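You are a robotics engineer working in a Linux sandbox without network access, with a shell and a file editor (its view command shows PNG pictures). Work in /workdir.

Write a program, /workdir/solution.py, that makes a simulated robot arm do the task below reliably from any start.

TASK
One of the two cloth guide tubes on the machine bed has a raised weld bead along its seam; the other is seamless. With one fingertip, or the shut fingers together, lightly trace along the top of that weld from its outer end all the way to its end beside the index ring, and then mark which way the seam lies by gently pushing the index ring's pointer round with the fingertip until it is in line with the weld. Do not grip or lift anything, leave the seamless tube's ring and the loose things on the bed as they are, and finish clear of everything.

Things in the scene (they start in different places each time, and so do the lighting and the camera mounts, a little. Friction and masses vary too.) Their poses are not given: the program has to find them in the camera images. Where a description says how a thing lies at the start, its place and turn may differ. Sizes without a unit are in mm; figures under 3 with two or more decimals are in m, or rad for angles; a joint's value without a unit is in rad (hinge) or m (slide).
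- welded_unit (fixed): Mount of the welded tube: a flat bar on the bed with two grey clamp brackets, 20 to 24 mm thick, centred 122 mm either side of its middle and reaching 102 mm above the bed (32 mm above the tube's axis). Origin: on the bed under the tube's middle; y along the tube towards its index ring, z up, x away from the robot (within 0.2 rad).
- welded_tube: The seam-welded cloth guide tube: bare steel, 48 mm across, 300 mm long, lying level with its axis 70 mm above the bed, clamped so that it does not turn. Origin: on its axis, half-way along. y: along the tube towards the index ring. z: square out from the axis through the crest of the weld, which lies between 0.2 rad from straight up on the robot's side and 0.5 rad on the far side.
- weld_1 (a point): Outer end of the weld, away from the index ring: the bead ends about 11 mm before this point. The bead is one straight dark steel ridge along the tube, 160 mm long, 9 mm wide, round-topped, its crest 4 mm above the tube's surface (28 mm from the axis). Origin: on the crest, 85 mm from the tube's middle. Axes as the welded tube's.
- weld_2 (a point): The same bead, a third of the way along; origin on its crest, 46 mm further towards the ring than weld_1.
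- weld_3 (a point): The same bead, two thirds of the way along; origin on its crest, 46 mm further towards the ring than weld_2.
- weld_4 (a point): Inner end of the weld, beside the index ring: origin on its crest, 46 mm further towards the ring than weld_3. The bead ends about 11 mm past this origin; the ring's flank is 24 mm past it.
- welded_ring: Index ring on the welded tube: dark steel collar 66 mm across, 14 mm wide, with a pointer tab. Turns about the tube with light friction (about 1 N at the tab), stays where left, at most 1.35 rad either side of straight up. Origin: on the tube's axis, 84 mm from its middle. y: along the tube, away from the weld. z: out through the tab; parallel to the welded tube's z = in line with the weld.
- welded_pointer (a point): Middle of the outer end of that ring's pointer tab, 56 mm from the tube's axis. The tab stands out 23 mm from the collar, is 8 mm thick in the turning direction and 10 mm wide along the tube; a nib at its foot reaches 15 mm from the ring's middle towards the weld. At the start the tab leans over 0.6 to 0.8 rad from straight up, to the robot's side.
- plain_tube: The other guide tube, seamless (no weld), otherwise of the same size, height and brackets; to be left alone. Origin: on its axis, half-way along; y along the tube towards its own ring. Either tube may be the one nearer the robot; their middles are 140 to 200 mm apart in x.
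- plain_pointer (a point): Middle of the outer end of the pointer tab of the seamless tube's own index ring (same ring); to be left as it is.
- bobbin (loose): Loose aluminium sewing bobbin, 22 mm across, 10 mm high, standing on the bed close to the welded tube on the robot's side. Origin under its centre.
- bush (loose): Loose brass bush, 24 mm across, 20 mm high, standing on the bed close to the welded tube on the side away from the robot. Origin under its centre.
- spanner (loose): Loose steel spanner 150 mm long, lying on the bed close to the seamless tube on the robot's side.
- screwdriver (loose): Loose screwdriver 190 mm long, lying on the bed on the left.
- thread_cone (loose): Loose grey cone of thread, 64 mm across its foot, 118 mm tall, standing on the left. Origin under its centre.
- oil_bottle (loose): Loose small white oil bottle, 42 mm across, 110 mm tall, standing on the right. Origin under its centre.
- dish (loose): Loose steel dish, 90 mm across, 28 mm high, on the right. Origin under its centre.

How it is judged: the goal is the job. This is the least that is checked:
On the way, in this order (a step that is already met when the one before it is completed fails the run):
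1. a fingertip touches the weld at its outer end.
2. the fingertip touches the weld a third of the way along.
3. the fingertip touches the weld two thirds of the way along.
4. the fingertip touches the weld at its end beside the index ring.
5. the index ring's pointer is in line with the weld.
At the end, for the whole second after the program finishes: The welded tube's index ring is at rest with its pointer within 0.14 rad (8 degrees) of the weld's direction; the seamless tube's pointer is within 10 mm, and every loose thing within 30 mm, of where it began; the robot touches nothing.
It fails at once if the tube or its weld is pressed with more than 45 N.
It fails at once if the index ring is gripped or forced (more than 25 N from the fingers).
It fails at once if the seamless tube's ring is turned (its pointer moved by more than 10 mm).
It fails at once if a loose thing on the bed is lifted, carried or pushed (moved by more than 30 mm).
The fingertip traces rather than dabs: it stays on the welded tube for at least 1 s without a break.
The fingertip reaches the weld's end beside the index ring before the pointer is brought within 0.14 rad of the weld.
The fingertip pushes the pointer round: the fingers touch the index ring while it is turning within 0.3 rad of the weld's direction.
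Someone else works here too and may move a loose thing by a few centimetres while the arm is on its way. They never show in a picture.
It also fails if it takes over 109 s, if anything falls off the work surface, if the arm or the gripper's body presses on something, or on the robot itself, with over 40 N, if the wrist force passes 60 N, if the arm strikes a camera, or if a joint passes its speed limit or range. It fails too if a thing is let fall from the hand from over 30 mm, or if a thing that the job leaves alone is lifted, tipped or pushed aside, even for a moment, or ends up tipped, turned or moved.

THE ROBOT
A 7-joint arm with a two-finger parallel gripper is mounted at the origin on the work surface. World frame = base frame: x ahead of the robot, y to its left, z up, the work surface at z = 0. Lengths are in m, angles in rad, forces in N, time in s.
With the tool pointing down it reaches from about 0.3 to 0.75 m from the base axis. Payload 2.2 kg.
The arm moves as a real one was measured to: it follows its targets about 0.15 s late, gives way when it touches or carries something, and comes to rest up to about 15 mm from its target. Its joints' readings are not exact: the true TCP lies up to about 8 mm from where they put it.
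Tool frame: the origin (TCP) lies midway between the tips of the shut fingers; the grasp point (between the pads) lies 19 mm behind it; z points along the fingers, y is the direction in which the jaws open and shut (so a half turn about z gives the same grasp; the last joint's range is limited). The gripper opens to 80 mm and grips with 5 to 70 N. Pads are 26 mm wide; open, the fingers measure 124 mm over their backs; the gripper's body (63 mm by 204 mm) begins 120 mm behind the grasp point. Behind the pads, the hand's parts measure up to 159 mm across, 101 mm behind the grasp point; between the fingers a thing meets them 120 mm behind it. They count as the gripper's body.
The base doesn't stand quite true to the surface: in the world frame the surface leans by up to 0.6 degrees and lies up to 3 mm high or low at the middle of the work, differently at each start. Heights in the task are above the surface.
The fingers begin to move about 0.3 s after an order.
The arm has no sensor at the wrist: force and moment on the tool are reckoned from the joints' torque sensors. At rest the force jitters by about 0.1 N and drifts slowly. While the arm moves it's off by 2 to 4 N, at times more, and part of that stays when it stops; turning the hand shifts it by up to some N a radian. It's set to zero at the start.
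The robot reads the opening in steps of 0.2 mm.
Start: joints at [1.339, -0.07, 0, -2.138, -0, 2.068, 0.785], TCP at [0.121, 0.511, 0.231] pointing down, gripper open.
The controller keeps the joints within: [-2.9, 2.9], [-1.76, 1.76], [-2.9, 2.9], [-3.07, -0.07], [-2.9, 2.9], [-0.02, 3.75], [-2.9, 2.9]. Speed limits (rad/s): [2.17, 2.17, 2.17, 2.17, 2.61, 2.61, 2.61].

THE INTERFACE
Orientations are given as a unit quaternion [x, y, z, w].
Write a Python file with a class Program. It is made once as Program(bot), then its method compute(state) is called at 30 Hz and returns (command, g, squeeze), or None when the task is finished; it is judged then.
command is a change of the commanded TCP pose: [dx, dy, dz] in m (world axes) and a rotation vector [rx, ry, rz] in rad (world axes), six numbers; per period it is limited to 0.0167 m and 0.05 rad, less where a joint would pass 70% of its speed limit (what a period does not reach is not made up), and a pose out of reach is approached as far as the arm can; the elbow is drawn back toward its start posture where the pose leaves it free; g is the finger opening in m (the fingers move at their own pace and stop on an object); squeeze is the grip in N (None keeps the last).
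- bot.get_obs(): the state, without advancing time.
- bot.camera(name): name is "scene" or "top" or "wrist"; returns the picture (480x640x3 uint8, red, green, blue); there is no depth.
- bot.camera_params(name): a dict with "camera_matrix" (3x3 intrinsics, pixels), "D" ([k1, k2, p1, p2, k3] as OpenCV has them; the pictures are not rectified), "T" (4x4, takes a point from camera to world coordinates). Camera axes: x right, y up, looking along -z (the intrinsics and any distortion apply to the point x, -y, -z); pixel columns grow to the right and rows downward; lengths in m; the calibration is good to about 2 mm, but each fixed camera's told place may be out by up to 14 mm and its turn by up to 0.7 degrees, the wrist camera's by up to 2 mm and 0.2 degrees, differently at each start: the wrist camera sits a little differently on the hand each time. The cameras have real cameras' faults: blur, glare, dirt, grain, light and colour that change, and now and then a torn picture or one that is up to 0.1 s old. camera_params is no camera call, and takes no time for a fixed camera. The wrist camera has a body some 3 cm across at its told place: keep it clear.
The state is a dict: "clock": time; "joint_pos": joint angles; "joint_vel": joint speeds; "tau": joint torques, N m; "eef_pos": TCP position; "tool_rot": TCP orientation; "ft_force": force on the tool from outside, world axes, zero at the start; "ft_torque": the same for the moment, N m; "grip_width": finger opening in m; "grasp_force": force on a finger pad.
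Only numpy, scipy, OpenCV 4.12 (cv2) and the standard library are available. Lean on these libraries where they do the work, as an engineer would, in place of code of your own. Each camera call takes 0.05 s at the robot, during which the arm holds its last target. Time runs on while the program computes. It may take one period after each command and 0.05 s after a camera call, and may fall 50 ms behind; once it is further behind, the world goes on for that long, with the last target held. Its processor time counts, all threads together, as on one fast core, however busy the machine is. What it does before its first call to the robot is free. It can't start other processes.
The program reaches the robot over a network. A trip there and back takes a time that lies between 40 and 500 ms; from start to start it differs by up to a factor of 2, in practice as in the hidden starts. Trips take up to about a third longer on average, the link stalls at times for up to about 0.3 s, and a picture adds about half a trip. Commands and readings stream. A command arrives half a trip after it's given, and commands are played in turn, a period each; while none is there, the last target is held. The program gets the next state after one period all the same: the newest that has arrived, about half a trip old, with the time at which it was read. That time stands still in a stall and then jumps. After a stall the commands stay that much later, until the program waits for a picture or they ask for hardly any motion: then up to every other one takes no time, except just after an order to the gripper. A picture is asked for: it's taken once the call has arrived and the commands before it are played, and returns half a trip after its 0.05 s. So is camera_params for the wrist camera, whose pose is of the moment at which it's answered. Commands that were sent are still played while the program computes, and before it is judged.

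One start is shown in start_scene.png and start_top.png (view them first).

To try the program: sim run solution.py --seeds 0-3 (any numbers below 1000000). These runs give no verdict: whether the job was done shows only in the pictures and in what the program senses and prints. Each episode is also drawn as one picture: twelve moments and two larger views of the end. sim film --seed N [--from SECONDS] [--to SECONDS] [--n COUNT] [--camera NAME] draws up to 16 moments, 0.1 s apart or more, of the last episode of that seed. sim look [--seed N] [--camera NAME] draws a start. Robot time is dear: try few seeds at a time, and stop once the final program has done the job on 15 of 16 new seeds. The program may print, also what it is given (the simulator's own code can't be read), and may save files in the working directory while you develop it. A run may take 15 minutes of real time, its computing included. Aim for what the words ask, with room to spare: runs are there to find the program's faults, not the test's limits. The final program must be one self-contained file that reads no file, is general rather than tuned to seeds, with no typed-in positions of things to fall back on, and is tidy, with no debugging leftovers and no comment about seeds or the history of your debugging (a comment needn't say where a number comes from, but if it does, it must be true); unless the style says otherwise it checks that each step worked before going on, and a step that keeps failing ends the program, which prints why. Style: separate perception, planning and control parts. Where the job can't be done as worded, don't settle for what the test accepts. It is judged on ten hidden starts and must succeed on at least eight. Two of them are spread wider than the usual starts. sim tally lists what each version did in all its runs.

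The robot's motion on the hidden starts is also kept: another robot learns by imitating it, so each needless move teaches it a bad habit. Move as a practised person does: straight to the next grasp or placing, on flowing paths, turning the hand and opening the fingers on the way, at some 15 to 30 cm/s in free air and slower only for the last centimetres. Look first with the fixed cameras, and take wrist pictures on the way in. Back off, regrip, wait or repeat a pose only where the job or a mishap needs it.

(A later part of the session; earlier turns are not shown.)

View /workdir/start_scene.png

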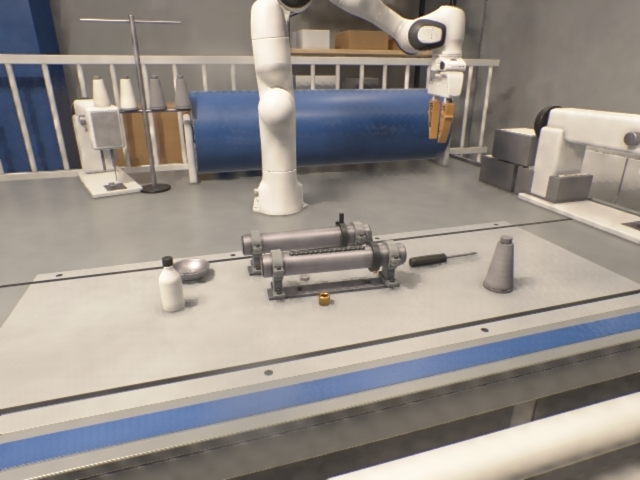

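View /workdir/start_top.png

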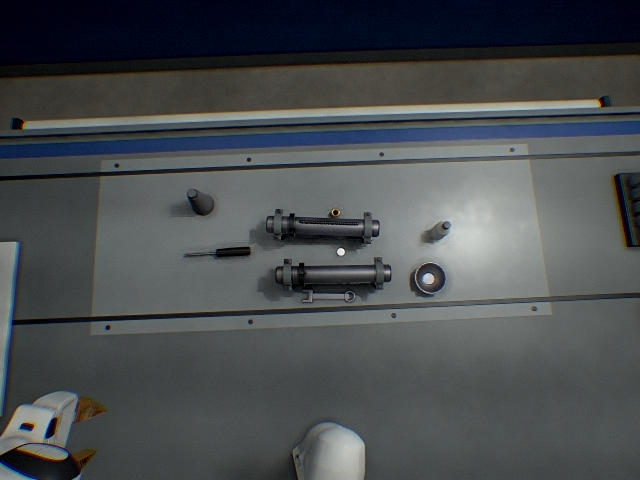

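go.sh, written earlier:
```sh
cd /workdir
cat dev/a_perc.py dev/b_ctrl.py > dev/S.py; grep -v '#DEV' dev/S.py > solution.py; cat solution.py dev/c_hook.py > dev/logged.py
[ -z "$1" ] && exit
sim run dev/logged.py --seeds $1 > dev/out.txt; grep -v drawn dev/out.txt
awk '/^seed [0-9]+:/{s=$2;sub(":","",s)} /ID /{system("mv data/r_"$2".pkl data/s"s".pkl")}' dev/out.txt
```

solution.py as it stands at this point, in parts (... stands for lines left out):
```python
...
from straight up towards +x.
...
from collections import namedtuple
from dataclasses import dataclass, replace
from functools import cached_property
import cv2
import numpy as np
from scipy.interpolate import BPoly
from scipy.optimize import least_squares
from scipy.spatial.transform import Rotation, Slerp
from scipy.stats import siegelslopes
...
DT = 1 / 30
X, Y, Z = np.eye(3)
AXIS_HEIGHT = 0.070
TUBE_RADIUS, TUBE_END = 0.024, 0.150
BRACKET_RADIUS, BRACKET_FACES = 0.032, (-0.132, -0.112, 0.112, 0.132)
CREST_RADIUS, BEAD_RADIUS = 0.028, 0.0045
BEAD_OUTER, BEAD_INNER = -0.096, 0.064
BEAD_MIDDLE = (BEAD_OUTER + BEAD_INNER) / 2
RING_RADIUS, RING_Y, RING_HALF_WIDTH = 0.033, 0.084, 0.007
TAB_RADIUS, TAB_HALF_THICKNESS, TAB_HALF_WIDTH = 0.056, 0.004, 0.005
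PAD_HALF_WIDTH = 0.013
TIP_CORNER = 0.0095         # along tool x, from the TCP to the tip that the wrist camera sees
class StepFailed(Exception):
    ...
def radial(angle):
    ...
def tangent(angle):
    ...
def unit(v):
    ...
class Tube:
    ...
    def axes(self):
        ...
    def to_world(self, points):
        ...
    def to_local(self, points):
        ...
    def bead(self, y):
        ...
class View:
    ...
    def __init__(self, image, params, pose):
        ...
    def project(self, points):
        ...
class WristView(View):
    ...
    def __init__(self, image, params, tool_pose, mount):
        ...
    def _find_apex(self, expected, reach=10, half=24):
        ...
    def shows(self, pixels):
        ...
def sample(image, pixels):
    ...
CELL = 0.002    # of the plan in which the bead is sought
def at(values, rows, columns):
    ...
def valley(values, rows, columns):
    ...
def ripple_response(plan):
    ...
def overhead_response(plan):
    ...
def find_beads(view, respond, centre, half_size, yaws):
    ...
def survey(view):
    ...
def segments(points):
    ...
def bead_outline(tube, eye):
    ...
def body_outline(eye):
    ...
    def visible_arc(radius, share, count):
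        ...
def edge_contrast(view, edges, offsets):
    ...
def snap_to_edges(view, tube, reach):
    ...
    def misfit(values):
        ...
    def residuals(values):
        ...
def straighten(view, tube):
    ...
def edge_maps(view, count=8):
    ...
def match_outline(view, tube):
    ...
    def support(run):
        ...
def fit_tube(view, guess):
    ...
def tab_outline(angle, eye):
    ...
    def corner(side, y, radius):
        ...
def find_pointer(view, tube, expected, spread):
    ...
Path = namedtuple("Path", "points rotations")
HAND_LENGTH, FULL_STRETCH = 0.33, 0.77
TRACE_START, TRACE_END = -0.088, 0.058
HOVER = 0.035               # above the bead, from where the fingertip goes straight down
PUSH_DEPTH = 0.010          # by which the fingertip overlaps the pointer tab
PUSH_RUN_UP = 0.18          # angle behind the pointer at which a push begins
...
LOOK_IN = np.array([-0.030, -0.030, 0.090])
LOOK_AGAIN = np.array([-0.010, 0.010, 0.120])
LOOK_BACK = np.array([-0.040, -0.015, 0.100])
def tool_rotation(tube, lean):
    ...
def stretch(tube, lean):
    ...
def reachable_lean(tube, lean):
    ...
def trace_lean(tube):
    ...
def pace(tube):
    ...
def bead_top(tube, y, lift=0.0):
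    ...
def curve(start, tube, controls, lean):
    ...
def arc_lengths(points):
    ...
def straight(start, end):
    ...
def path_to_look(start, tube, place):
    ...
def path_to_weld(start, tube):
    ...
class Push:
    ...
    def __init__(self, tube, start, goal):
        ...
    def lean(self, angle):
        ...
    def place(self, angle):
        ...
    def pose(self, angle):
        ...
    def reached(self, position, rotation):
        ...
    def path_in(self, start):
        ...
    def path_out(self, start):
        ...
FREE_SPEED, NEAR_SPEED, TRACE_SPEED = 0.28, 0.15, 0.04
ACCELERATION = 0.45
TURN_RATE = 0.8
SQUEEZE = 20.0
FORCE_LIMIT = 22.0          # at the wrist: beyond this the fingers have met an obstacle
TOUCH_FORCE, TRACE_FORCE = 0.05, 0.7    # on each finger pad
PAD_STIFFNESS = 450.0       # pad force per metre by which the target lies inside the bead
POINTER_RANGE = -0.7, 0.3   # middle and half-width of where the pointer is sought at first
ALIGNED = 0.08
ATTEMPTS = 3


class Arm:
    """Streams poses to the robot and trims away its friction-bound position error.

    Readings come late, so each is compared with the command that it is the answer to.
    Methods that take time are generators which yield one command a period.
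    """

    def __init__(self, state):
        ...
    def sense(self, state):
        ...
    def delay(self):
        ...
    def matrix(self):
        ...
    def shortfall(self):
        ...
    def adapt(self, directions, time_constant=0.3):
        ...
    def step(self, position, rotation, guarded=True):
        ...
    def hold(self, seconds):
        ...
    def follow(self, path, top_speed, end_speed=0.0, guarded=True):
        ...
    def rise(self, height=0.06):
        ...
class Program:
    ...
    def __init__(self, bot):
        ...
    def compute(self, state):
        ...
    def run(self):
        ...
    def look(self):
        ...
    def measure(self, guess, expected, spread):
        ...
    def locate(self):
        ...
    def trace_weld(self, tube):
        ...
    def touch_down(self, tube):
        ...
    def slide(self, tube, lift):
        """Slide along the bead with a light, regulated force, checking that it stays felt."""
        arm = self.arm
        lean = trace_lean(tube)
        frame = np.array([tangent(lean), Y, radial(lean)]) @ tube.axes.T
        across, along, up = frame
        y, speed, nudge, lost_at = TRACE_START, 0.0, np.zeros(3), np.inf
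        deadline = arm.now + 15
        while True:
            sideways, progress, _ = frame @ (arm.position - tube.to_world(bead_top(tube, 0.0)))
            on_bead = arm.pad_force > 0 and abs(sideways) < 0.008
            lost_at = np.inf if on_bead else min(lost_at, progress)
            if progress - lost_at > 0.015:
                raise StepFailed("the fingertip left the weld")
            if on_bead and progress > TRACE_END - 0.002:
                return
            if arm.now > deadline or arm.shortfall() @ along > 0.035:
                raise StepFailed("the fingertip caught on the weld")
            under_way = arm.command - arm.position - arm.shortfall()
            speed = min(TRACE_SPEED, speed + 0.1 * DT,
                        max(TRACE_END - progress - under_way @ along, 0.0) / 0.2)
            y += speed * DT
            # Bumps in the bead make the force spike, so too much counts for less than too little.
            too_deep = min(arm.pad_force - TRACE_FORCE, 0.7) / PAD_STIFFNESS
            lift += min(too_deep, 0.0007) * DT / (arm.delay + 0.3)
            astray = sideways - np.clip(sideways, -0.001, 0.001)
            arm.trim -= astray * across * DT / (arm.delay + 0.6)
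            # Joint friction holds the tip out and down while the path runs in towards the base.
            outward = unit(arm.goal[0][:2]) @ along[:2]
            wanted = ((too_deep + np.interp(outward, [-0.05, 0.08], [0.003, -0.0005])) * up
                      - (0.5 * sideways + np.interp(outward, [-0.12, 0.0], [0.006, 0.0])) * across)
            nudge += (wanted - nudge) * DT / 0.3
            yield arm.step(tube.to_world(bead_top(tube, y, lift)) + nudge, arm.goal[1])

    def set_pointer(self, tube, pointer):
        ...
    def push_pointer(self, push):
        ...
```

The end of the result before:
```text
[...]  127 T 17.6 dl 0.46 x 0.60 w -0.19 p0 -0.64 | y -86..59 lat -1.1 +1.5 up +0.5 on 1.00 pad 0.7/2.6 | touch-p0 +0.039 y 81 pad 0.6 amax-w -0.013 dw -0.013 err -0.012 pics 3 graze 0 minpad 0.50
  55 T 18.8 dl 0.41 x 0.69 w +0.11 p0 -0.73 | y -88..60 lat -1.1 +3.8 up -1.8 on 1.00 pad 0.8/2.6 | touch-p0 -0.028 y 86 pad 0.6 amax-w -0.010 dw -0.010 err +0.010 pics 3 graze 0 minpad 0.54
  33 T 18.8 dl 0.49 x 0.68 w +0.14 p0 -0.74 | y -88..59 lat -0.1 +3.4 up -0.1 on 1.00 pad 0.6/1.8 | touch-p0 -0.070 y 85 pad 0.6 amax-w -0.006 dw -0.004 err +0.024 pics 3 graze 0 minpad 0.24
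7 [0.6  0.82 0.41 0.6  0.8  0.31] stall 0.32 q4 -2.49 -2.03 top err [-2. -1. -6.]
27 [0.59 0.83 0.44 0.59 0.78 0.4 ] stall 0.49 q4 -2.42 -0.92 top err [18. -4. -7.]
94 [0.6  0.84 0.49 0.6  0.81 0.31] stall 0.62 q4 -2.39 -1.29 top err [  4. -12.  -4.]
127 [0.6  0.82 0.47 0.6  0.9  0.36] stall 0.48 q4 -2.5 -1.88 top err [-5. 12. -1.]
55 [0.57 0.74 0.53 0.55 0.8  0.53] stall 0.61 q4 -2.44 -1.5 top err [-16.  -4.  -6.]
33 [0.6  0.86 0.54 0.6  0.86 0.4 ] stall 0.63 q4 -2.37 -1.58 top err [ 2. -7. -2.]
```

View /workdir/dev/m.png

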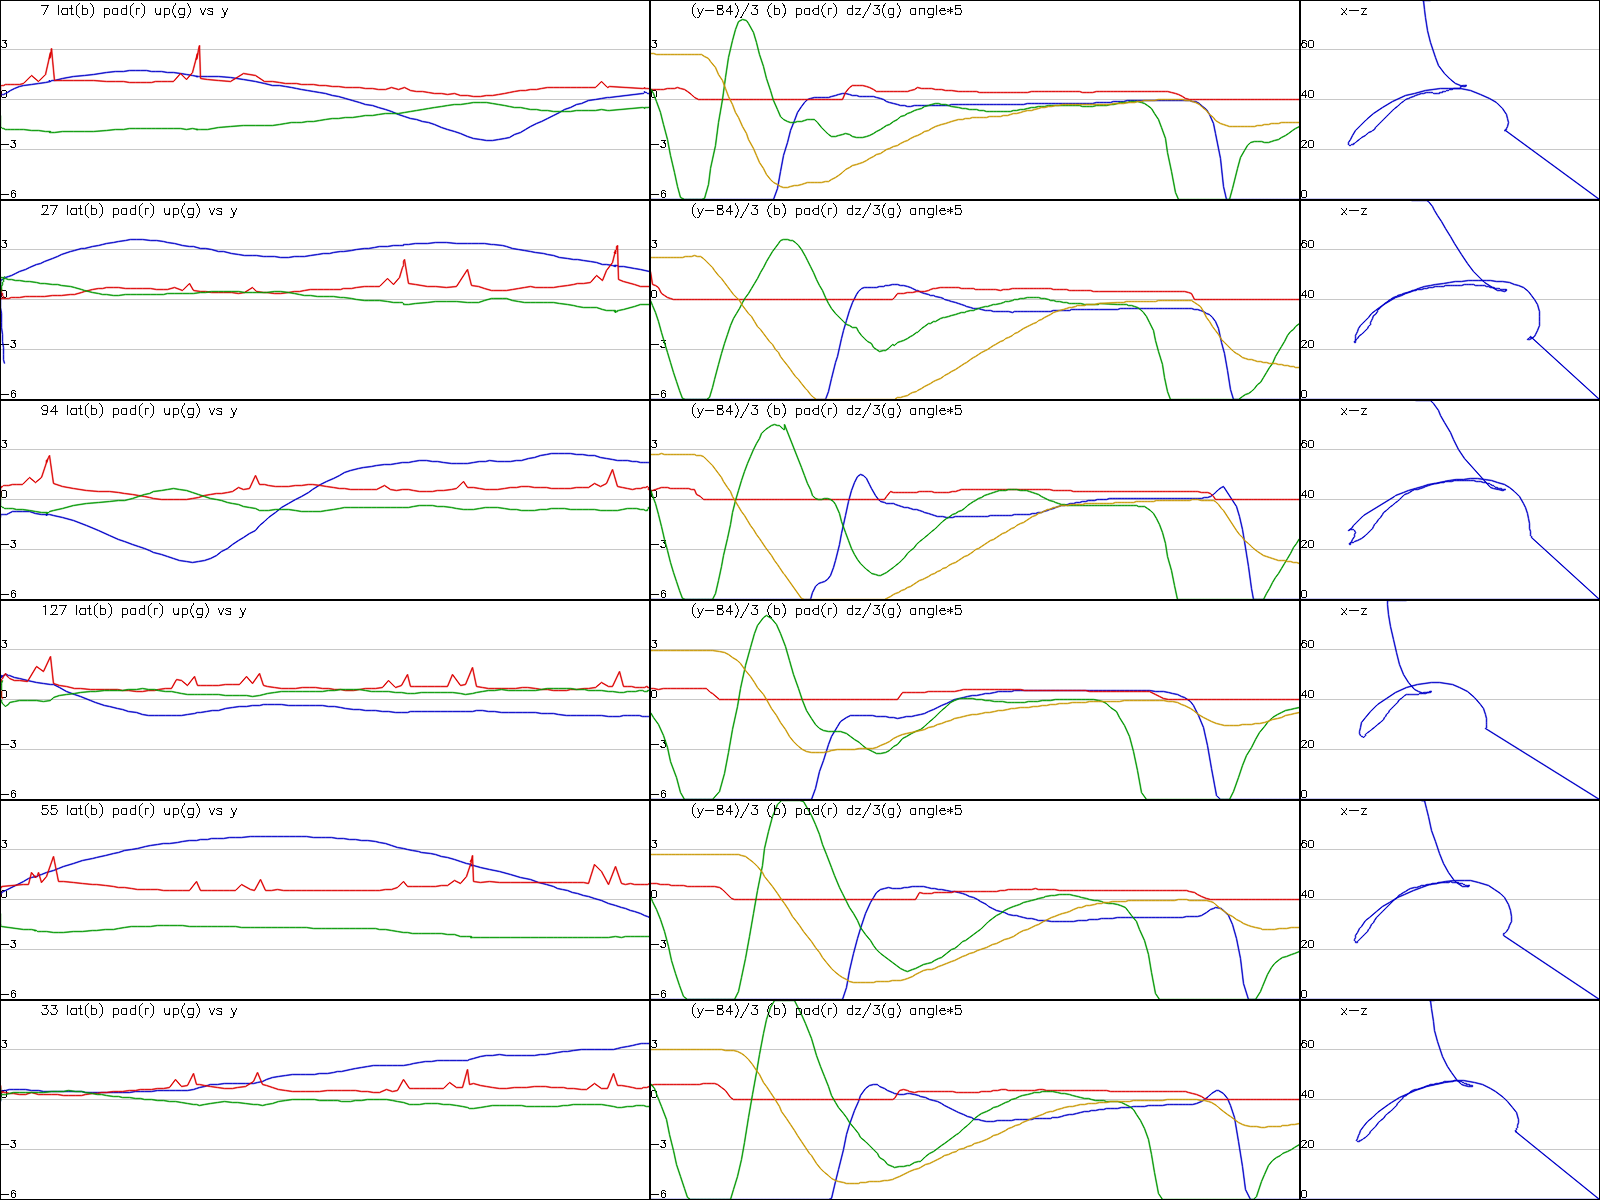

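```bash
cd /workdir; python3 - <<'E'
s=open('dev/b_ctrl.py').read()
i=s.index("            # Joint friction holds");j=s.index("            nudge += ")
s=s[:i]+'''            out_bias, up_bias = friction_bias(unit(arm.goal[0][:2]) @ along[:2])
            wanted = (too_deep + up_bias) * up + (out_bias - 0.5 * sideways) * across
'''+s[j:]
s=s.replace("class Arm:",'''def friction_bias(outward):
    """Offsets, away from the base and up, that offset joint friction during a trace.

    `outward` is the share of the motion that leads away from the base. Friction holds the
    tip out and down while the arm draws in, and in and up as it starts to reach out.
    """
    return (np.interp(outward, [-0.12, 0.0, 0.1, 0.17, 0.32], [-0.006, 0.0, 0.0, 0.002, 0.0]),
            np.interp(outward, [-0.05, 0.08, 0.18], [0.003, -0.0005, -0.0015]))


class Arm:''').replace("that offset joint","that make up for joint")
open('dev/b_ctrl.py','w').write(s)
E
bash dev/go.sh; cat solution.py > dev/fault.py; cat >> dev/fault.py <<'E'

_fit=fit_tube;N=[0,0,0]
def fit_tube(v,g):
    N[0]+=1
    return None if N[0]<=2 else _fit(v,g)
_Push=Push
class Push(_Push):
    def __init__(s,t,a,b):
        N[1]+=1
        if N[1]==1: t=replace(t,origin=t.to_world(-.03*Y))
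        super().__init__(t,a,b+(.14 if N[1]==2 else 0))
_P=Program
class Program(_P):
    def slide(s,t,l):
        N[2]+=1
        for i,c in enumerate(super().slide(t,l)):
            if N[2]==1 and i==60: raise StepFailed('injected')
            yield c
E
sim run dev/fault.py --seeds 12-13
```

```bash
cd /workdir; cat solution.py | sed -n 1,400p; awk 'length>100{print FILENAME": "FNR}' solution.py
```

```bash
cd /workdir; sed -n '401,$p' solution.py
```

```text
seed 12: ran (59.87 s, 0.71 s of it while the program computed)
  peaks (forces smoothed over 0.04 s; joint_speed as a share of its limit): {'wrist_N': 3.36, 'joint_speed': 0.43}
  printed:
    No weld confirmed; clearing the overhead camera's view.
    Trace interrupted: the fingertip left the weld.
    Trace interrupted: the fingertip left the weld.
    The pointer is -1.157 rad from the weld's line.
    The pointer is +0.154 rad from the weld's line.
    The pointer is -0.083 rad from the weld's line.
    Stopped: the pointer could not be brought into line.
seed 13: ran (54.69 s, 0.77 s of it while the program computed)
  peaks (forces smoothed over 0.04 s; joint_speed as a share of its limit): {'wrist_N': 5.34, 'joint_speed': 0.49}
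  printed:
    No weld confirmed; clearing the overhead camera's view.
    Trace interrupted: injected.
    The pointer is -1.203 rad from the weld's line.
    The pointer is +0.192 rad from the weld's line.
    The pointer is -0.020 rad from the weld's line.
    Done: weld traced and pointer set.
seed 12 drawn, picture: /workdir/pics/film_40_12.png
seed 13 drawn, picture: /workdir/pics/film_40_13.png
2 run
```

```text
"""Trace the weld of a guide tube with the shut fingertips, then set its index pointer.

Perception  finds the bead from overhead and fits a model of the tube to wrist pictures.
Planning    turns the fitted tube into tool poses and paths.
Control     streams them to a compliant arm over a slow link and checks each step.

Units are m, rad, N and s. The tube frame has its origin on the axis, half-way along,
x away from the robot, y towards the index ring and z up. Angles about the tube count
from straight up towards +x.
"""
from collections import namedtuple
from dataclasses import dataclass, replace
from functools import cached_property

import cv2
import numpy as np
from scipy.interpolate import BPoly
from scipy.optimize import least_squares
from scipy.spatial.transform import Rotation, Slerp
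from scipy.stats import siegelslopes

cv2.setNumThreads(1)

DT = 1 / 30
X, Y, Z = np.eye(3)

AXIS_HEIGHT = 0.070
TUBE_RADIUS, TUBE_END = 0.024, 0.150
BRACKET_RADIUS, BRACKET_FACES = 0.032, (-0.132, -0.112, 0.112, 0.132)
CREST_RADIUS, BEAD_RADIUS = 0.028, 0.0045
BEAD_OUTER, BEAD_INNER = -0.096, 0.064
BEAD_MIDDLE = (BEAD_OUTER + BEAD_INNER) / 2
RING_RADIUS, RING_Y, RING_HALF_WIDTH = 0.033, 0.084, 0.007
TAB_RADIUS, TAB_HALF_THICKNESS, TAB_HALF_WIDTH = 0.056, 0.004, 0.005
PAD_HALF_WIDTH = 0.013
TIP_CORNER = 0.0095         # along tool x, from the TCP to the tip that the wrist camera sees


class StepFailed(Exception):
    """A step of the job could not be completed."""


def radial(angle):
    """Unit vector(s) out from the tube's axis."""
    return np.stack([np.sin(angle), np.zeros_like(angle), np.cos(angle)], -1)


def tangent(angle):
    """Unit vector(s) round the tube, towards larger angles."""
    return radial(angle + np.pi / 2)


def unit(v):
    return v / np.linalg.norm(v, axis=-1, keepdims=True)


@dataclass(frozen=True)
class Tube:
    """Pose of the welded tube, and the angle at which its weld lies."""
    origin: np.ndarray
    yaw: float
    pitch: float = 0.0
    weld: float = 0.0

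    @cached_property
    def axes(self):
        return Rotation.from_euler("ZX", [self.yaw, self.pitch]).as_matrix()

    def to_world(self, points):
        return points @ self.axes.T + self.origin

    def to_local(self, points):
        return (points - self.origin) @ self.axes

    def bead(self, y):
        """Point on the bead's centre line, in the tube frame."""
        return (CREST_RADIUS - BEAD_RADIUS) * radial(self.weld) + y * Y


# ======================================================================== perception

class View:
    """A picture with the camera's calibration and pose."""

    def __init__(self, image, params, pose):
        self.image = image
        self.matrix, self.distortion = np.asarray(params["camera_matrix"]), params["D"]
        self.axes, self.eye = np.array(pose[:3, :3]), np.array(pose[:3, 3])
        # On a log scale, contrasts hardly depend on the exposure.
        self.colour = np.log(image.astype(np.float32) + 12)
        self.grey = self.colour.mean(2)

    def project(self, points):
        """Pixels of world points (cv2.projectPoints is too slow for whole grids)."""
        cam = (points - self.eye) @ self.axes
        x, y = -cam[..., 0] / cam[..., 2], cam[..., 1] / cam[..., 2]
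        k1, k2, p1, p2, k3 = self.distortion
        r2 = np.minimum(x * x + y * y, 1.5)
        gain = 1 + r2 * (k1 + r2 * (k2 + r2 * k3))
        u = x * gain + 2 * p1 * x * y + p2 * (r2 + 2 * x * x)
        v = y * gain + 2 * p2 * x * y + p1 * (r2 + 2 * y * y)
        return np.stack([u, v], -1) * np.diag(self.matrix)[:2] + self.matrix[:2, 2]


class WristView(View):
    """A wrist picture with the fingers shut, whose tip reveals how the camera sits."""

    def __init__(self, image, params, tool_pose, mount):
        super().__init__(image, params, tool_pose @ mount)
        corner = tool_pose[:3, 3] + TIP_CORNER * tool_pose[:3, 0]
        expected = self.project(corner)
        self.apex = self._find_apex(expected)
        du, dv = (self.apex - expected) * np.linalg.norm(corner - self.eye) / self.matrix[0, 0]
        self.eye += self.axes @ [-du, dv, 0]
        self.grey = cv2.GaussianBlur(self.grey, (0, 0), 1.0)
        glint = cv2.getStructuringElement(cv2.MORPH_ELLIPSE, (5, 5))
        self.colour = cv2.morphologyEx(cv2.GaussianBlur(self.colour, (0, 0), 0.6),
                                       cv2.MORPH_OPEN, glint)

    def _find_apex(self, expected, reach=10, half=24):
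        """Pixel of the tip of the orange wedge that the fingers form."""
        u, v = np.round(expected).astype(int)
        size = half + reach
        patch = self.colour[v - size:v + size + 1, u - size:u + size + 1]
        dv, du = np.mgrid[-half:half + 1, -half:half + 1]
        wedge = np.clip(dv - np.maximum(0.68 * np.abs(du) - 2.5, 0) + 0.5, 0, 1)
        match = cv2.matchTemplate(patch[..., 0] - patch[..., 2], wedge.astype(np.float32),
                                  cv2.TM_CCOEFF_NORMED)
        _, best, _, place = cv2.minMaxLoc(match)
        shift = np.array(place) - reach
        return shift + [u, v] if best > 0.6 and np.abs(shift).max() < reach else expected

    def shows(self, pixels):
        """Which pixels lie in the picture and clear of the fingers."""
        du, dv = np.moveaxis(pixels - self.apex, -1, 0)
        inside = (pixels > 6) & (pixels < np.array(self.image.shape[1::-1]) - 6)
        return inside.all(-1) & (dv < 0.68 * np.abs(du) - 10)


def sample(image, pixels):
    """Bilinear samples of an image at an array of pixels."""
    flat = pixels.reshape(len(pixels), -1, 2).astype(np.float32)
    values = cv2.remap(image, flat, None, cv2.INTER_LINEAR, borderMode=cv2.BORDER_REPLICATE)
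    return values.reshape(pixels.shape[:-1] + image.shape[2:])


CELL = 0.002    # of the plan in which the bead is sought


def at(values, rows, columns):
    """For each cell, the value that many rows and columns further on."""
    return np.roll(values, (-rows, -columns), (0, 1))


def valley(values, rows, columns):
    """How much lower each cell is than both cells at that offset."""
    return np.minimum(at(values, rows, columns), at(values, -rows, -columns)) - values


def ripple_response(plan):
    """How much each cell of a plan (rows x, columns y) is the middle of a rippled line.

    A bare tube looks the same all along, a bead doesn't. Sizes here are in cells.
    """
    rough = cv2.blur(np.abs(plan - cv2.blur(plan, (5, 1))), (5, 3))
    beside = np.maximum(at(rough, 5, 0), at(rough, -5, 0))
    return cv2.blur(np.clip((rough - beside) / (rough + beside + 0.004), 0, 0.6), (79, 1))


def overhead_response(plan):
    """From afar the ripple is faint, but the bead is a dark line that stops at the dark ring."""
    line = cv2.blur(np.sqrt(np.clip(valley(cv2.blur(plan, (9, 3)), 4, 0), 0, 0.8)), (75, 1)) ** 2
    smooth = cv2.blur(plan, (3, 3))
    bright = cv2.dilate(smooth, np.ones((1, 5)))
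    ends = np.minimum.reduce([at(bright, 0, n) for n in (43, -44, -53)]) - cv2.blur(smooth, (75, 1))
    band = cv2.erode(valley(cv2.blur(plan, (5, 5)), 0, 7), np.ones((11, 1)))
    ring = at(cv2.dilate(band, np.ones((7, 5))), -4, 50)
    return np.cbrt(line * np.clip(ends, 0, 1) * np.clip(4 * ring, 0, 1)
                   * (ripple_response(plan) + 0.02))


def find_beads(view, respond, centre, half_size, yaws):
    """Places in a level window that look like the welded tube, as (score, Tube), best first."""
    xs, ys = (np.arange(c - h, c + h, CELL) for c, h in zip(centre, half_size))
    height = AXIS_HEIGHT + CREST_RADIUS - BEAD_RADIUS
    grid = np.stack(np.broadcast_arrays(xs[:, None], ys, height), -1)
    plan = sample(view.grey, view.project(grid))
    found = []
    for yaw in yaws:
        turn = cv2.getRotationMatrix2D((len(ys) / 2, len(xs) / 2), np.degrees(yaw), 1)
        response = respond(cv2.warpAffine(
            plan, turn, (len(ys), len(xs)), flags=cv2.INTER_LINEAR | cv2.WARP_INVERSE_MAP,
            borderMode=cv2.BORDER_REPLICATE))
        response[:12] = response[-12:] = response[:, :62] = response[:, -62:] = 0
        for _ in range(2):
            _, score, _, peak = cv2.minMaxLoc(response)
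            cv2.ellipse(response, peak, (50, 20), 0, 0, 360, 0, -1)
            column, row = turn @ [*peak, 1]
            tube = Tube(np.array([xs[0] + row * CELL, ys[0] + column * CELL, AXIS_HEIGHT]), yaw)
            found.append((score, replace(tube, origin=tube.to_world(-BEAD_MIDDLE * Y))))
    distinct = []
    for score, tube in sorted(found, key=lambda item: -item[0]):
        if all(np.linalg.norm(tube.origin - other.origin) > 0.06 for _, other in distinct):
            distinct.append((score, tube))
    return distinct


def survey(view):
    """Candidates for the welded tube within the arm's reach, likeliest first."""
    found = find_beads(view, overhead_response, (0.55, 0.0), (0.32, 0.44),
                       np.arange(-0.39, 0.391, 0.03))
    return [tube for score, tube in found
            if score > max(0.08, 0.5 * found[0][0]) and 0.3 < np.hypot(*tube.origin[:2]) < 0.8]


def segments(points):
    return np.stack([points[:-1], points[1:]], 1)


def bead_outline(tube, eye):
    """The bead's outline seen from `eye`, as runs of short segments; all in the tube frame."""
    ends = tube.bead(BEAD_OUTER + BEAD_RADIUS), tube.bead(BEAD_INNER - BEAD_RADIUS)
    side = unit(np.cross(Y, eye - ends[0]))
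    arc = np.linspace(0.3, np.pi - 0.3, 6)[:, None]
    parts = []
    for sign, end in zip((-1, 1), ends):
        out = sign * unit(np.cross(eye - end, side))
        parts.append(np.linspace(*ends, 15) + sign * BEAD_RADIUS * side)
        parts.append(end + BEAD_RADIUS * (np.cos(arc) * side + np.sin(arc) * out))
    return [segments(part) for part in parts]


def body_outline(eye):
    """Edges of the tube, the ring and the brackets seen from `eye`, likewise."""
    def visible_arc(radius, share, count):
        half = share * np.arccos(radius / np.hypot(eye[0], eye[2]))
        return radius * radial(np.arctan2(eye[0], eye[2]) + np.linspace(-half, half, count))

    flanks = RING_Y - RING_HALF_WIDTH, RING_Y + RING_HALF_WIDTH
    sides = [(TUBE_RADIUS, -0.100, 0.068, 16), (TUBE_RADIUS, -0.148, -0.138, 3),
             (TUBE_RADIUS, 0.138, 0.148, 3), (RING_RADIUS, *flanks, 4)]
    rims = ([(TUBE_RADIUS, y) for y in (-TUBE_END, TUBE_END)] + [(RING_RADIUS, flanks[1])]
            + [(BRACKET_RADIUS, y) for y in BRACKET_FACES])
    parts = [point + np.linspace(start * Y, stop * Y, count)
             for radius, start, stop, count in sides for point in visible_arc(radius, 1, 2)]
    parts += [visible_arc(radius, 0.85, 11) + y * Y for radius, y in rims]
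    return [segments(part) for part in parts]


def edge_contrast(view, edges, offsets):
    """Contrast across world segments, at the given offsets in pixels along their normals.

    Returns each segment's middle and normal in the picture, and the contrasts, which are
    zero where the segment is hidden.
    """
    start, stop = np.moveaxis(view.project(edges), -2, 0)
    middle, normal = (start + stop) / 2, unit(stop - start)[..., ::-1] * [1, -1]
    across = normal[..., None, :]
    step = 0
    for share in (-0.3, 0, 0.3):
        pixels = (middle + share * (stop - start))[..., None, :] + offsets[:, None] * across
        step += (sample(view.colour, pixels + across) - sample(view.colour, pixels - across)) / 3
    seen = view.shows(start) & view.shows(stop)
    return middle, normal, np.linalg.norm(step, axis=-1) * seen[..., None]


def snap_to_edges(view, tube, reach):
    """Move the model onto edges within `reach` pixels; returns it and the share that agree."""
    eye = tube.to_local(view.eye)
    bead = np.concatenate(bead_outline(tube, eye))
    edges = np.concatenate([bead, *body_outline(eye)])
    on_bead = (np.arange(len(edges)) < len(bead))[:, None]
    offsets = np.arange(-reach, reach + 0.1, 0.25)
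    middle, normal, contrast = edge_contrast(view, tube.to_world(edges), offsets)
    peaks = np.where(contrast >= cv2.dilate(contrast, np.ones((1, 3))), contrast, 0)
    peaks[:, [0, -1]] = 0
    best = np.argmax(peaks * np.exp(-0.5 * (offsets / reach) ** 2), 1)
    strength = peaks[np.arange(len(edges)), best]
    weight = strength / (strength + 0.08)
    target = middle + offsets[best, None] * normal
    points = edges.mean(1)
    guess = np.r_[tube.origin, tube.yaw, tube.pitch, tube.weld]
    prior = np.r_[tube.origin[:2], AXIS_HEIGHT, tube.yaw, 0, tube.weld]
    spread = np.array([0.03, 0.03, 0.01, 0.3, 0.007, 0.3])

    def misfit(values):
        model = Tube(values[:3], *values[3:])
        moved = model.to_world(points + on_bead * (model.bead(0) - tube.bead(0)))
        return ((view.project(moved) - target) * normal).sum(1)

    def residuals(values):
        return np.r_[weight * np.arctan(misfit(values)), (values - prior) / spread]

    values = least_squares(residuals, guess, x_scale=spread, ftol=1e-3, max_nfev=15).x
    agree = (np.abs(misfit(values)) < 1.2) & (strength > 0.03)
    return Tube(values[:3], *values[3:]), agree.mean()


def straighten(view, tube):
    """Turn the tube about its bead until it runs along the streaks in the picture."""
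    pivot = tube.bead(BEAD_MIDDLE)
    patch = pivot + np.linspace(-0.03, 0.03, 100)[:, None, None] * X + np.linspace(-Y, Y, 90) * 0.07
    turned = [replace(tube, yaw=yaw) for yaw in tube.yaw + np.arange(-0.06, 0.06, 0.003)]
    options = [replace(t, origin=t.origin + (tube.axes - t.axes) @ pivot) for t in turned]
    return max(options, key=lambda option: np.var(
        np.diff(sample(view.grey, view.project(option.to_world(patch))).mean(1))))


def edge_maps(view, count=8):
    """For each of `count` directions of the normal, from 0 to 1 where there is a crisp edge."""
    du, dv = (cv2.Sobel(view.colour, -1, *order, scale=0.25) for order in ((1, 0), (0, 1)))
    uu, uv, vv = (cv2.transform(a * b, np.ones((1, 3))) for a, b in ((du, du), (du, dv), (dv, dv)))
    maps = []
    for angle in np.arange(count) * np.pi / count:
        c, s = float(np.cos(angle)), float(np.sin(angle))
        contrast = np.sqrt(np.abs(c * c * uu + 2 * c * s * uv + s * s * vv))
        rows, columns = round(3 * s), round(3 * c)
        around = (at(contrast, rows, columns) + at(contrast, -rows, -columns)) / 2
        crisp = np.maximum(contrast - around, 0)
        maps.append(cv2.GaussianBlur(crisp / (crisp + 0.08), (0, 0), 1.0))
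    return maps


def match_outline(view, tube):
    """Search jointly across, along and in depth for where bead and body best meet the edges."""
    maps, eye = edge_maps(view), tube.to_local(view.eye)
    to_eye = unit(eye - tube.bead(BEAD_MIDDLE))
    side = unit(np.cross(Y, to_eye))
    grid = np.mgrid[-0.02:0.014:0.0007, -0.02:0.02:0.0008, -0.016:0.016:0.0015]
    shifts = np.tensordot(grid, [side, Y, to_eye], (0, 0)).astype(np.float32)
    reach = 64

    def support(run):
        ends = view.project(tube.to_world(run))
        du, dv = (ends[:, 1] - ends[:, 0]).T
        facing = np.round(np.arctan2(-du, dv) / np.pi * len(maps)).astype(int) % len(maps)
        by_shift = sum(cv2.getRectSubPix(maps[k], (2 * reach + 1,) * 2, tuple(pixel))
                       for k, pixel in zip(facing, ends.mean(1)))
        probe = view.project(tube.to_world(run.mean((0, 1)) + np.eye(4, 3) * 0.001))
        return sample(by_shift, shifts @ np.float32((probe[:3] - probe[3]) / 0.001) + reach)

    bead = sum(map(support, bead_outline(tube, eye))) * (np.abs(grid[0]) < 0.0045)
    body = sum(map(support, body_outline(eye)))
    j, k = np.unravel_index(np.argmax(bead.max(0) + body.max(0)), bead.shape[1:])
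    bead_shift, shift = (shifts[part[:, j, k].argmax(), j, k] for part in (bead, body))
    off_axis = (tube.bead(0) + bead_shift - shift) @ side / (CREST_RADIUS - BEAD_RADIUS)
    weld = np.arctan2(to_eye[0], to_eye[2]) + np.arcsin(np.clip(off_axis, -1, 1))
    return replace(tube, origin=tube.to_world(shift), weld=weld)


def fit_tube(view, guess):
    """The welded tube in a wrist picture, or None if it isn't clearly seen near `guess`."""
    ripple, tube = find_beads(view, ripple_response, guess.to_world(BEAD_MIDDLE * Y), (0.09, 0.19),
                              guess.yaw + np.arange(-0.1, 0.101, 0.02))[0]
    if ripple < 0.3:
        return None
    tube = match_outline(view, straighten(view, tube))
    for reach in (2.5, 2):
        tube, share = snap_to_edges(view, tube, reach)
    return tube if share > 0.58 and -0.4 < tube.weld < 0.7 else None


def tab_outline(angle, eye):
    """Edges of the pointer tab's end and of its side that faces `eye`, in the tube frame."""
    near = np.sign(eye[1] - RING_Y)

    def corner(side, y, radius):
        return (side * TAB_HALF_THICKNESS * tangent(angle) + (RING_Y + y * TAB_HALF_WIDTH) * Y
                + radius * radial(angle))

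    end = [corner(side, y, TAB_RADIUS) for side, y in ((1, 1), (1, -1), (-1, -1), (-1, 1), (1, 1))]
    edges = list(segments(np.array(end)))
    for side in (-1, 1):
        y = -near if side * tangent(angle) @ eye > TAB_HALF_THICKNESS else near
        edges.append([corner(side, y, RING_RADIUS), corner(side, y, TAB_RADIUS)])
    return np.concatenate([segments(np.linspace(*edge, 4)) for edge in edges])


def find_pointer(view, tube, expected, spread):
    """The pointer's angle, sought within `spread` of `expected`; None if it doesn't stand out."""
    angles = expected + np.arange(-spread, spread, 0.005)
    eye = tube.to_local(view.eye)
    outlines = tube.to_world(np.array([tab_outline(angle, eye) for angle in angles]))
    contrast = edge_contrast(view, outlines, np.array([-3, -0.8, 0, 0.8, 3]))[2]
    sharp = np.maximum(contrast[..., 1:4].max(-1) - contrast[..., ::4].mean(-1), 0)
    scores = (sharp / (sharp + 0.05)).mean(1)
    best = np.argmax(scores * (1 - 0.5 * ((angles - expected) / spread) ** 2))
    return angles[best] if scores[best] > np.median(scores) + 0.08 else None


# ========================================================================== planning
#
# The fingertips' edge is held across the tube, so it can't slip off the round bead and
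# the wrist camera looks past it. A Path is a dense list of TCP points and rotations.

Path = namedtuple("Path", "points rotations")

HAND_LENGTH, FULL_STRETCH = 0.33, 0.77
TRACE_START, TRACE_END = -0.088, 0.058
HOVER = 0.035               # above the bead, from where the fingertip goes straight down
```

```text
PUSH_DEPTH = 0.010          # by which the fingertip overlaps the pointer tab
PUSH_RUN_UP = 0.18          # angle behind the pointer at which a push begins
# Places of the TCP in the tube frame for wrist pictures.
LOOK_IN = np.array([-0.030, -0.030, 0.090])
LOOK_AGAIN = np.array([-0.010, 0.010, 0.120])
LOOK_BACK = np.array([-0.040, -0.015, 0.100])


def tool_rotation(tube, lean):
    """Fingers pointing at the tube's axis from the angle `lean`, jaws along the tube."""
    return Rotation.from_matrix(tube.axes @ np.c_[tangent(lean), -Y, -radial(lean)])


def stretch(tube, lean):
    """How far out from the base the wrist gets while working on the tube with this lean."""
    return (max(np.hypot(*tube.to_world(y * Y)[:2]) for y in (TRACE_START, RING_Y))
            + HAND_LENGTH * lean)


def reachable_lean(tube, lean):
    """`lean`, cut back where leaning away from the base would stretch the arm straight."""
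    return min(lean, max((FULL_STRETCH - stretch(tube, 0.0)) / HAND_LENGTH, -0.1))


def trace_lean(tube):
    """Far enough round for the fingertips to clear the tube beside the bead."""
    return reachable_lean(tube, tube.weld - np.clip(tube.weld, -0.2, 0.2))


def pace(tube):
    """Share of the usual speeds: a stretched arm follows quick moves poorly."""
    return np.interp(stretch(tube, trace_lean(tube)), [0.65, FULL_STRETCH], [1.0, 0.55])


def bead_top(tube, y, lift=0.0):
    """Where the TCP is when it rests on the bead at `y`, or is `lift` above it."""
    return tube.bead(y) + (BEAD_RADIUS + lift) * radial(trace_lean(tube))


def curve(start, tube, controls, lean):
    """Bezier path from the pose `start`, with its other control points in the tube frame."""
    position, rotation = start
    controls = np.vstack([position, tube.to_world(np.array(controls))])
    points = BPoly(controls[:, None], [0, 1])(np.linspace(0, 1, 80))
    run = arc_lengths(points)
    turn = (tool_rotation(tube, lean) * rotation.inv()).as_rotvec()
    return Path(points, Rotation.from_rotvec(np.outer(run / run[-1], turn)) * rotation)


def arc_lengths(points):
    return np.r_[0, np.cumsum(np.linalg.norm(np.diff(points, axis=0), axis=1) + 1e-9)]


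def straight(start, end):
    """Path from one pose to another."""
    return Path(np.array([start[0], end[0]]), Rotation.concatenate([start[1], end[1]]))


def path_to_look(start, tube, place):
    """To a viewpoint beside the weld, staying high for most of the way."""
    here = tube.to_local(start[0])
    via = np.r_[(0.2 * here + 0.8 * place)[:2], max(here[2], place[2])]
    return curve(start, tube, [via, place], 0.0)


def path_to_weld(start, tube):
    controls = [bead_top(tube, TRACE_START, lift) for lift in (HOVER + 0.028, HOVER + 0.015, HOVER)]
    return curve(start, tube, controls, trace_lean(tube))


class Push:
    """Geometry of pushing the pointer from one angle to another with the fingertips' side."""

    def __init__(self, tube, start, goal):
        self.tube, self.start, self.goal = tube, start, goal
        self.sense = 1 if goal > start else -1
        self.entry = start - self.sense * PUSH_RUN_UP

    def lean(self, angle):
        return reachable_lean(self.tube, 0.2 * angle)

    def place(self, angle):
        """TCP in the tube frame with the fingers against a pointer at `angle`."""
        if self.sense * (angle - self.start) < 0:    # the run-up is level
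            return self.place(self.start) + (angle - self.start) * (TAB_RADIUS - PUSH_DEPTH) * X
        lean = self.lean(angle)
        tab_corner = TAB_RADIUS * radial(angle) - self.sense * TAB_HALF_THICKNESS * tangent(angle)
        face = angle if self.sense * (angle - lean) > 0 else lean
        return (RING_Y * Y + tab_corner - PUSH_DEPTH * radial(face)
                - self.sense * PAD_HALF_WIDTH * tangent(lean))

    def pose(self, angle):
        return self.tube.to_world(self.place(angle)), tool_rotation(self.tube, self.lean(angle))

    def reached(self, position, rotation):
        """The angle up to which fingers in this pose have pushed the pointer."""
        ahead = self.sense * rotation.apply(X)
        x, _, z = self.tube.to_local(position + PAD_HALF_WIDTH * ahead) * [self.sense, 1, 1]
        nx, _, nz = ahead @ self.tube.axes * [self.sense, 1, 1]
        lean = np.arctan2(-nz, nx)
        by_tip = np.arctan2(x, z) + TAB_HALF_THICKNESS / np.hypot(x, z)
        by_side = (lean + np.arcsin(np.clip((x * nx + z * nz) / TAB_RADIUS, -1, 1))
                   + TAB_HALF_THICKNESS / TAB_RADIUS)
        return self.sense * (by_tip if by_tip > lean else by_side)

    def path_in(self, start):
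        """Round the weld's side of the pointer to just behind it."""
        here, goal = self.tube.to_local(start[0]), self.place(self.entry)
        behind = goal - 0.002 * self.sense * X
        controls = [np.r_[here[0], min(here[1], 0.050), 0.062], np.r_[behind[0], 0.042, 0.056],
                    np.r_[behind[0], 0.045, goal[2] + 0.004], goal]
        return curve(start, self.tube, controls, self.lean(self.entry))

    def path_out(self, start):
        """Back off the pointer, then up to where the camera sees it from the side."""
        clear = self.tube.to_local(start[0]) - 0.035 * self.sense * X
        return curve(start, self.tube, [clear + 0.008 * Z, clear + 0.035 * Z, LOOK_BACK], 0.0)


# =========================================================================== control

FREE_SPEED, NEAR_SPEED, TRACE_SPEED = 0.28, 0.15, 0.04
ACCELERATION = 0.45
TURN_RATE = 0.8
SQUEEZE = 20.0
FORCE_LIMIT = 22.0          # at the wrist: beyond this the fingers have met an obstacle
TOUCH_FORCE, TRACE_FORCE = 0.05, 0.7    # on each finger pad
PAD_STIFFNESS = 450.0       # pad force per metre by which the target lies inside the bead
POINTER_RANGE = -0.7, 0.3   # middle and half-width of where the pointer is sought at first
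ALIGNED = 0.08
ATTEMPTS = 3


def friction_bias(outward):
    """Offsets, away from the base and up, that make up for joint friction during a trace.

    `outward` is the share of the motion that leads away from the base. Friction holds the
    tip out and down while the arm draws in, and in and up as it starts to reach out.
    """
    return (np.interp(outward, [-0.12, 0.0, 0.1, 0.17, 0.32], [-0.006, 0.0, 0.0, 0.002, 0.0]),
            np.interp(outward, [-0.05, 0.08, 0.18], [0.003, -0.0005, -0.0015]))


class Arm:
    """Streams poses to the robot and trims away its friction-bound position error.

    Readings come late, so each is compared with the command that it is the answer to.
    Methods that take time are generators which yield one command a period.
    """

    def __init__(self, state):
        self.now = state["clock"]   # runs on while the link stalls
        self.usual_delay, self.backlog = 0.4, 0.0
        self.sense(state)
        self.goal = self.position, self.rotation
        self.command = self.position
        self.trim = np.zeros(3)
        self.times, self.commands = [self.now], [self.command]

    def sense(self, state):
        self.state, self.clock = state, state["clock"]
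        self.now = max(self.now, self.clock)
        self.backlog = max(self.backlog, self.now - self.clock)
        self.position = np.array(state["eef_pos"])
        self.rotation = Rotation.from_quat(state["tool_rot"])
        self.pad_force = state["grasp_force"]

    @property
    def delay(self):
        """From a command to the reading that shows it; longer after the link has stalled."""
        return self.usual_delay + self.backlog

    @property
    def matrix(self):
        return np.block([[self.rotation.as_matrix(), self.position[:, None]], [np.zeros(3), 1]])

    def shortfall(self):
        """How far the TCP is from the command that it should have followed by now."""
        times, commands = self.times[-60:], np.transpose(self.commands[-60:])
        return [np.interp(self.clock - self.delay, times, c) for c in commands] - self.position

    def adapt(self, directions, time_constant=0.3):
        """Update the trim along the given orthonormal directions."""
        basis = np.array(directions)
        change = basis.T @ basis @ (self.shortfall() - self.trim) * DT / time_constant
        self.trim = np.clip(self.trim + change, -0.025, 0.025)

    def step(self, position, rotation, guarded=True):
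        """The command that makes this pose the goal."""
        if guarded and np.linalg.norm(self.state["ft_force"]) > FORCE_LIMIT:
            raise StepFailed("the fingers met an obstacle")
        command = position + self.trim
        change = np.r_[command - self.command, (rotation * self.goal[1].inv()).as_rotvec()]
        self.goal, self.command = (position, rotation), command
        self.times.append(self.now)
        self.commands.append(command)
        self.now += DT
        return change

    def hold(self, seconds):
        for _ in range(round(seconds / DT)):
            yield self.step(*self.goal, guarded=False)

    def follow(self, path, top_speed, end_speed=0.0, guarded=True):
        """Move along a path with limited acceleration, timing the delay on long ones."""
        run = arc_lengths(path.points)
        turn = Slerp(run, path.rotations)
        angle = (path.rotations[-1] * path.rotations[0].inv()).magnitude()
        top_speed = min(top_speed, TURN_RATE * run[-1] / max(angle, 1e-6))
        done, speed, delays = 0.0, 0.0, []
        while done < run[-1]:
            braking = np.sqrt(end_speed ** 2 + ACCELERATION * (run[-1] - done))
            speed = min(top_speed, speed + ACCELERATION * DT, braking)
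            done = min(done + speed * DT, run[-1])
            if speed == top_speed and np.linalg.norm(self.position - path.points[0]) > 0.15:
                nearest = np.linalg.norm(self.commands[-60:] - self.position, axis=1).argmin()
                delays.append(self.clock - self.times[-60:][nearest] - self.backlog)
            point = np.array([np.interp(done, run, c) for c in path.points.T])
            yield self.step(point, turn(done), guarded)
        if len(delays) > 10:
            self.usual_delay = max(np.median(delays), 0.2)

    def rise(self, height=0.06):
        """Unload the fingers and lift them straight up."""
        start, rotation = self.goal
        points = np.array([start, self.position + 0.005 * Z, self.position + height * Z])
        yield from self.follow(Path(points, Rotation.concatenate([rotation] * 3)), NEAR_SPEED,
                               guarded=False)
        yield from self.hold(self.delay)


class Program:
    """The job, step by step."""

    def __init__(self, bot):
        self.bot = bot
        self.lens = bot.camera_params("wrist")
        self.arm = Arm(bot.get_obs())
        self.mount = np.linalg.inv(self.arm.matrix) @ self.lens["T"]
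        self.commands = self.run()

    def compute(self, state):
        self.arm.sense(state)
        command = next(self.commands, None)
        return None if command is None else (command, 0.0, SQUEEZE)

    def run(self):
        try:
            tube, pointer = yield from self.locate()
            yield from self.trace_weld(tube)
            yield from self.set_pointer(tube, pointer)
            print("Done: weld traced and pointer set.")
        except StepFailed as reason:
            print(f"Stopped: {reason}.")
            if self.arm.goal[0][2] < AXIS_HEIGHT + TAB_RADIUS + 0.02:
                yield from self.arm.rise()

    def look(self):
        """A wrist picture, taken once the arm is still."""
        yield from self.arm.hold(0.3)
        for _ in range(ATTEMPTS):
            image = self.bot.camera("wrist")
            self.arm.sense(self.bot.get_obs())
            self.arm.backlog = 0.0
            if np.abs(self.arm.state["joint_vel"][1::2]).max() < 0.04:    # the elbow may drift
                break
        return WristView(image, self.lens, self.arm.matrix, self.mount)

    def measure(self, guess, expected, spread):
        """The tube and its pointer's angle as the wrist camera sees them, or None."""
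        for _ in range(2):
            view = yield from self.look()
            tube = fit_tube(view, guess)
            pointer = None if tube is None else find_pointer(view, tube, expected, spread)
            if pointer is not None:
                return tube, pointer
        return None

    def locate(self):
        """Pick the welded tube from overhead, fly to it and confirm it from close by."""
        arm, home = self.arm, self.arm.goal
        params = self.bot.camera_params("top")
        for viewpoint in (LOOK_IN, LOOK_AGAIN, LOOK_BACK):
            for guess in survey(View(self.bot.camera("top"), params, params["T"]))[:2]:
                yield from arm.follow(path_to_look(arm.goal, guess, viewpoint), FREE_SPEED)
                seen = yield from self.measure(guess, *POINTER_RANGE)
                if seen:
                    return seen
            print("No weld confirmed; clearing the overhead camera's view.")
            yield from arm.follow(straight(arm.goal, home), FREE_SPEED)
        raise StepFailed("no tube with a weld and a pointer could be made out")

    def trace_weld(self, tube):
        """Trace the bead from its outer end to its end beside the ring."""
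        arm = self.arm
        arm.trim = arm.command - arm.position
        arm.goal = arm.position, arm.goal[1]
        for _ in range(ATTEMPTS):
            try:
                lift = yield from self.touch_down(tube)
                yield from self.slide(tube, lift)
                return
            except StepFailed as reason:
                print(f"Trace interrupted: {reason}.")
                yield from arm.rise(0.04)
        raise StepFailed("the weld could not be traced")

    def touch_down(self, tube):
        """Lower the fingertip onto the bead's outer end; returns the goal's height above it."""
        arm = self.arm
        fast, slow = 0.06, min(0.0025 / arm.delay, 0.008)
        yield from arm.follow(path_to_weld(arm.goal, tube), NEAR_SPEED * pace(tube), fast)
        lift, began = HOVER, arm.now
        while arm.pad_force < TOUCH_FORCE:
            if lift < -0.020:
                raise StepFailed("nothing was felt where the weld was seen")
            lift -= np.clip(lift / 0.35, slow, fast) * DT
            if arm.clock - arm.delay > began:
                arm.adapt(arm.goal[1].apply([X, Y]), 0.2)
            yield arm.step(tube.to_world(bead_top(tube, TRACE_START, lift)), arm.goal[1])
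        if abs(tube.to_local(arm.position)[1] - TRACE_START) > 0.008:
            raise StepFailed("the fingertip missed the weld's outer end")
        return lift + 0.7 * slow * arm.delay    # less most of what was sent after the touch

    def slide(self, tube, lift):
        """Slide along the bead with a light, regulated force, checking that it stays felt."""
        arm = self.arm
        lean = trace_lean(tube)
        frame = np.array([tangent(lean), Y, radial(lean)]) @ tube.axes.T
        across, along, up = frame
        y, speed, nudge, lost_at = TRACE_START, 0.0, np.zeros(3), np.inf
        deadline = arm.now + 15
        while True:
            sideways, progress, _ = frame @ (arm.position - tube.to_world(bead_top(tube, 0.0)))
            on_bead = arm.pad_force > 0 and abs(sideways) < 0.008
            lost_at = np.inf if on_bead else min(lost_at, progress)
            if progress - lost_at > 0.015:
                raise StepFailed("the fingertip left the weld")
            if on_bead and progress > TRACE_END - 0.002:
                return
            if arm.now > deadline or arm.shortfall() @ along > 0.035:
                raise StepFailed("the fingertip caught on the weld")
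            under_way = arm.command - arm.position - arm.shortfall()
            speed = min(TRACE_SPEED, speed + 0.1 * DT,
                        max(TRACE_END - progress - under_way @ along, 0.0) / 0.2)
            y += speed * DT
            # Bumps in the bead make the force spike, so too much counts for less than too little.
            too_deep = min(arm.pad_force - TRACE_FORCE, 0.7) / PAD_STIFFNESS
            lift += min(too_deep, 0.0007) * DT / (arm.delay + 0.3)
            astray = sideways - np.clip(sideways, -0.001, 0.001)
            arm.trim -= astray * across * DT / (arm.delay + 0.6)
            out_bias, up_bias = friction_bias(unit(arm.goal[0][:2]) @ along[:2])
            wanted = (too_deep + up_bias) * up + (out_bias - 0.5 * sideways) * across
            nudge += (wanted - nudge) * DT / 0.3
            yield arm.step(tube.to_world(bead_top(tube, y, lift)) + nudge, arm.goal[1])

    def set_pointer(self, tube, pointer):
        """Push the pointer into line with the weld, and check it by touch and by sight."""
        arm, allowance = self.arm, 0.0
        for _ in range(ATTEMPTS):
            push = Push(tube, pointer, tube.weld + allowance)
            try:
                felt = yield from self.push_pointer(push)
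                yield from arm.follow(push.path_out(arm.goal), 0.2 * pace(tube))
            except StepFailed as reason:
                print(f"Push interrupted: {reason}.")
                felt = False
                yield from arm.rise()
                yield from arm.follow(path_to_look(arm.goal, tube, LOOK_BACK), NEAR_SPEED)
            doubt = 0.0 if felt else (push.goal - push.start) / 2
            seen = yield from self.measure(tube, push.goal - doubt, 0.2 + 1.5 * abs(doubt))
            if not seen:
                raise StepFailed("the pointer could not be made out after the push"
                                 + (", though it was felt in line with the weld" if felt else ""))
            tube, pointer = seen
            error = pointer - tube.weld
            print(f"The pointer is {error:+.3f} rad from the weld's line.")
            if abs(error) < ALIGNED:
                return
            allowance = -0.02 * np.sign(error)
        raise StepFailed("the pointer could not be brought into line")

    def push_pointer(self, push):
        """Get behind the pointer and push it along its arc, easing into the goal.

        Returns whether the fingers felt the pointer near the goal.
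        """
        arm, sense, angle, goal = self.arm, push.sense, push.entry, push.goal
        along = push.tube.axes @ Y
        arm.trim -= 0.7 * (arm.trim @ along) * along    # little of it holds after the trace
        yield from arm.follow(push.path_in(arm.goal), 0.12 * pace(push.tube))
        times, angles, rate, felt = [arm.now], [angle], 0.25, False
        while True:
            reached = push.reached(arm.position, arm.rotation)
            following = arm.clock - arm.delay > times[0]
            felt |= following and arm.pad_force > 0 and abs(goal - reached) < 0.1
            if following and sense * (goal - reached) < 0.025:
                return felt
            if arm.now > times[0] + 12:
                raise StepFailed("the pointer would not turn")
            under_way = angle - np.interp(arm.clock - arm.delay - 0.15, times, angles)
            left = sense * (goal - (reached + under_way if following else angle))
            rate = min(0.6, rate + 1.2 * DT, max(left + 0.005, 0.0) / 0.3)
            angle += sense * rate * DT
            times.append(arm.now)
            angles.append(angle)
            if following:
                arm.adapt(np.array([Y, radial(reached)]) @ push.tube.axes.T)
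            yield arm.step(*push.pose(angle))
```

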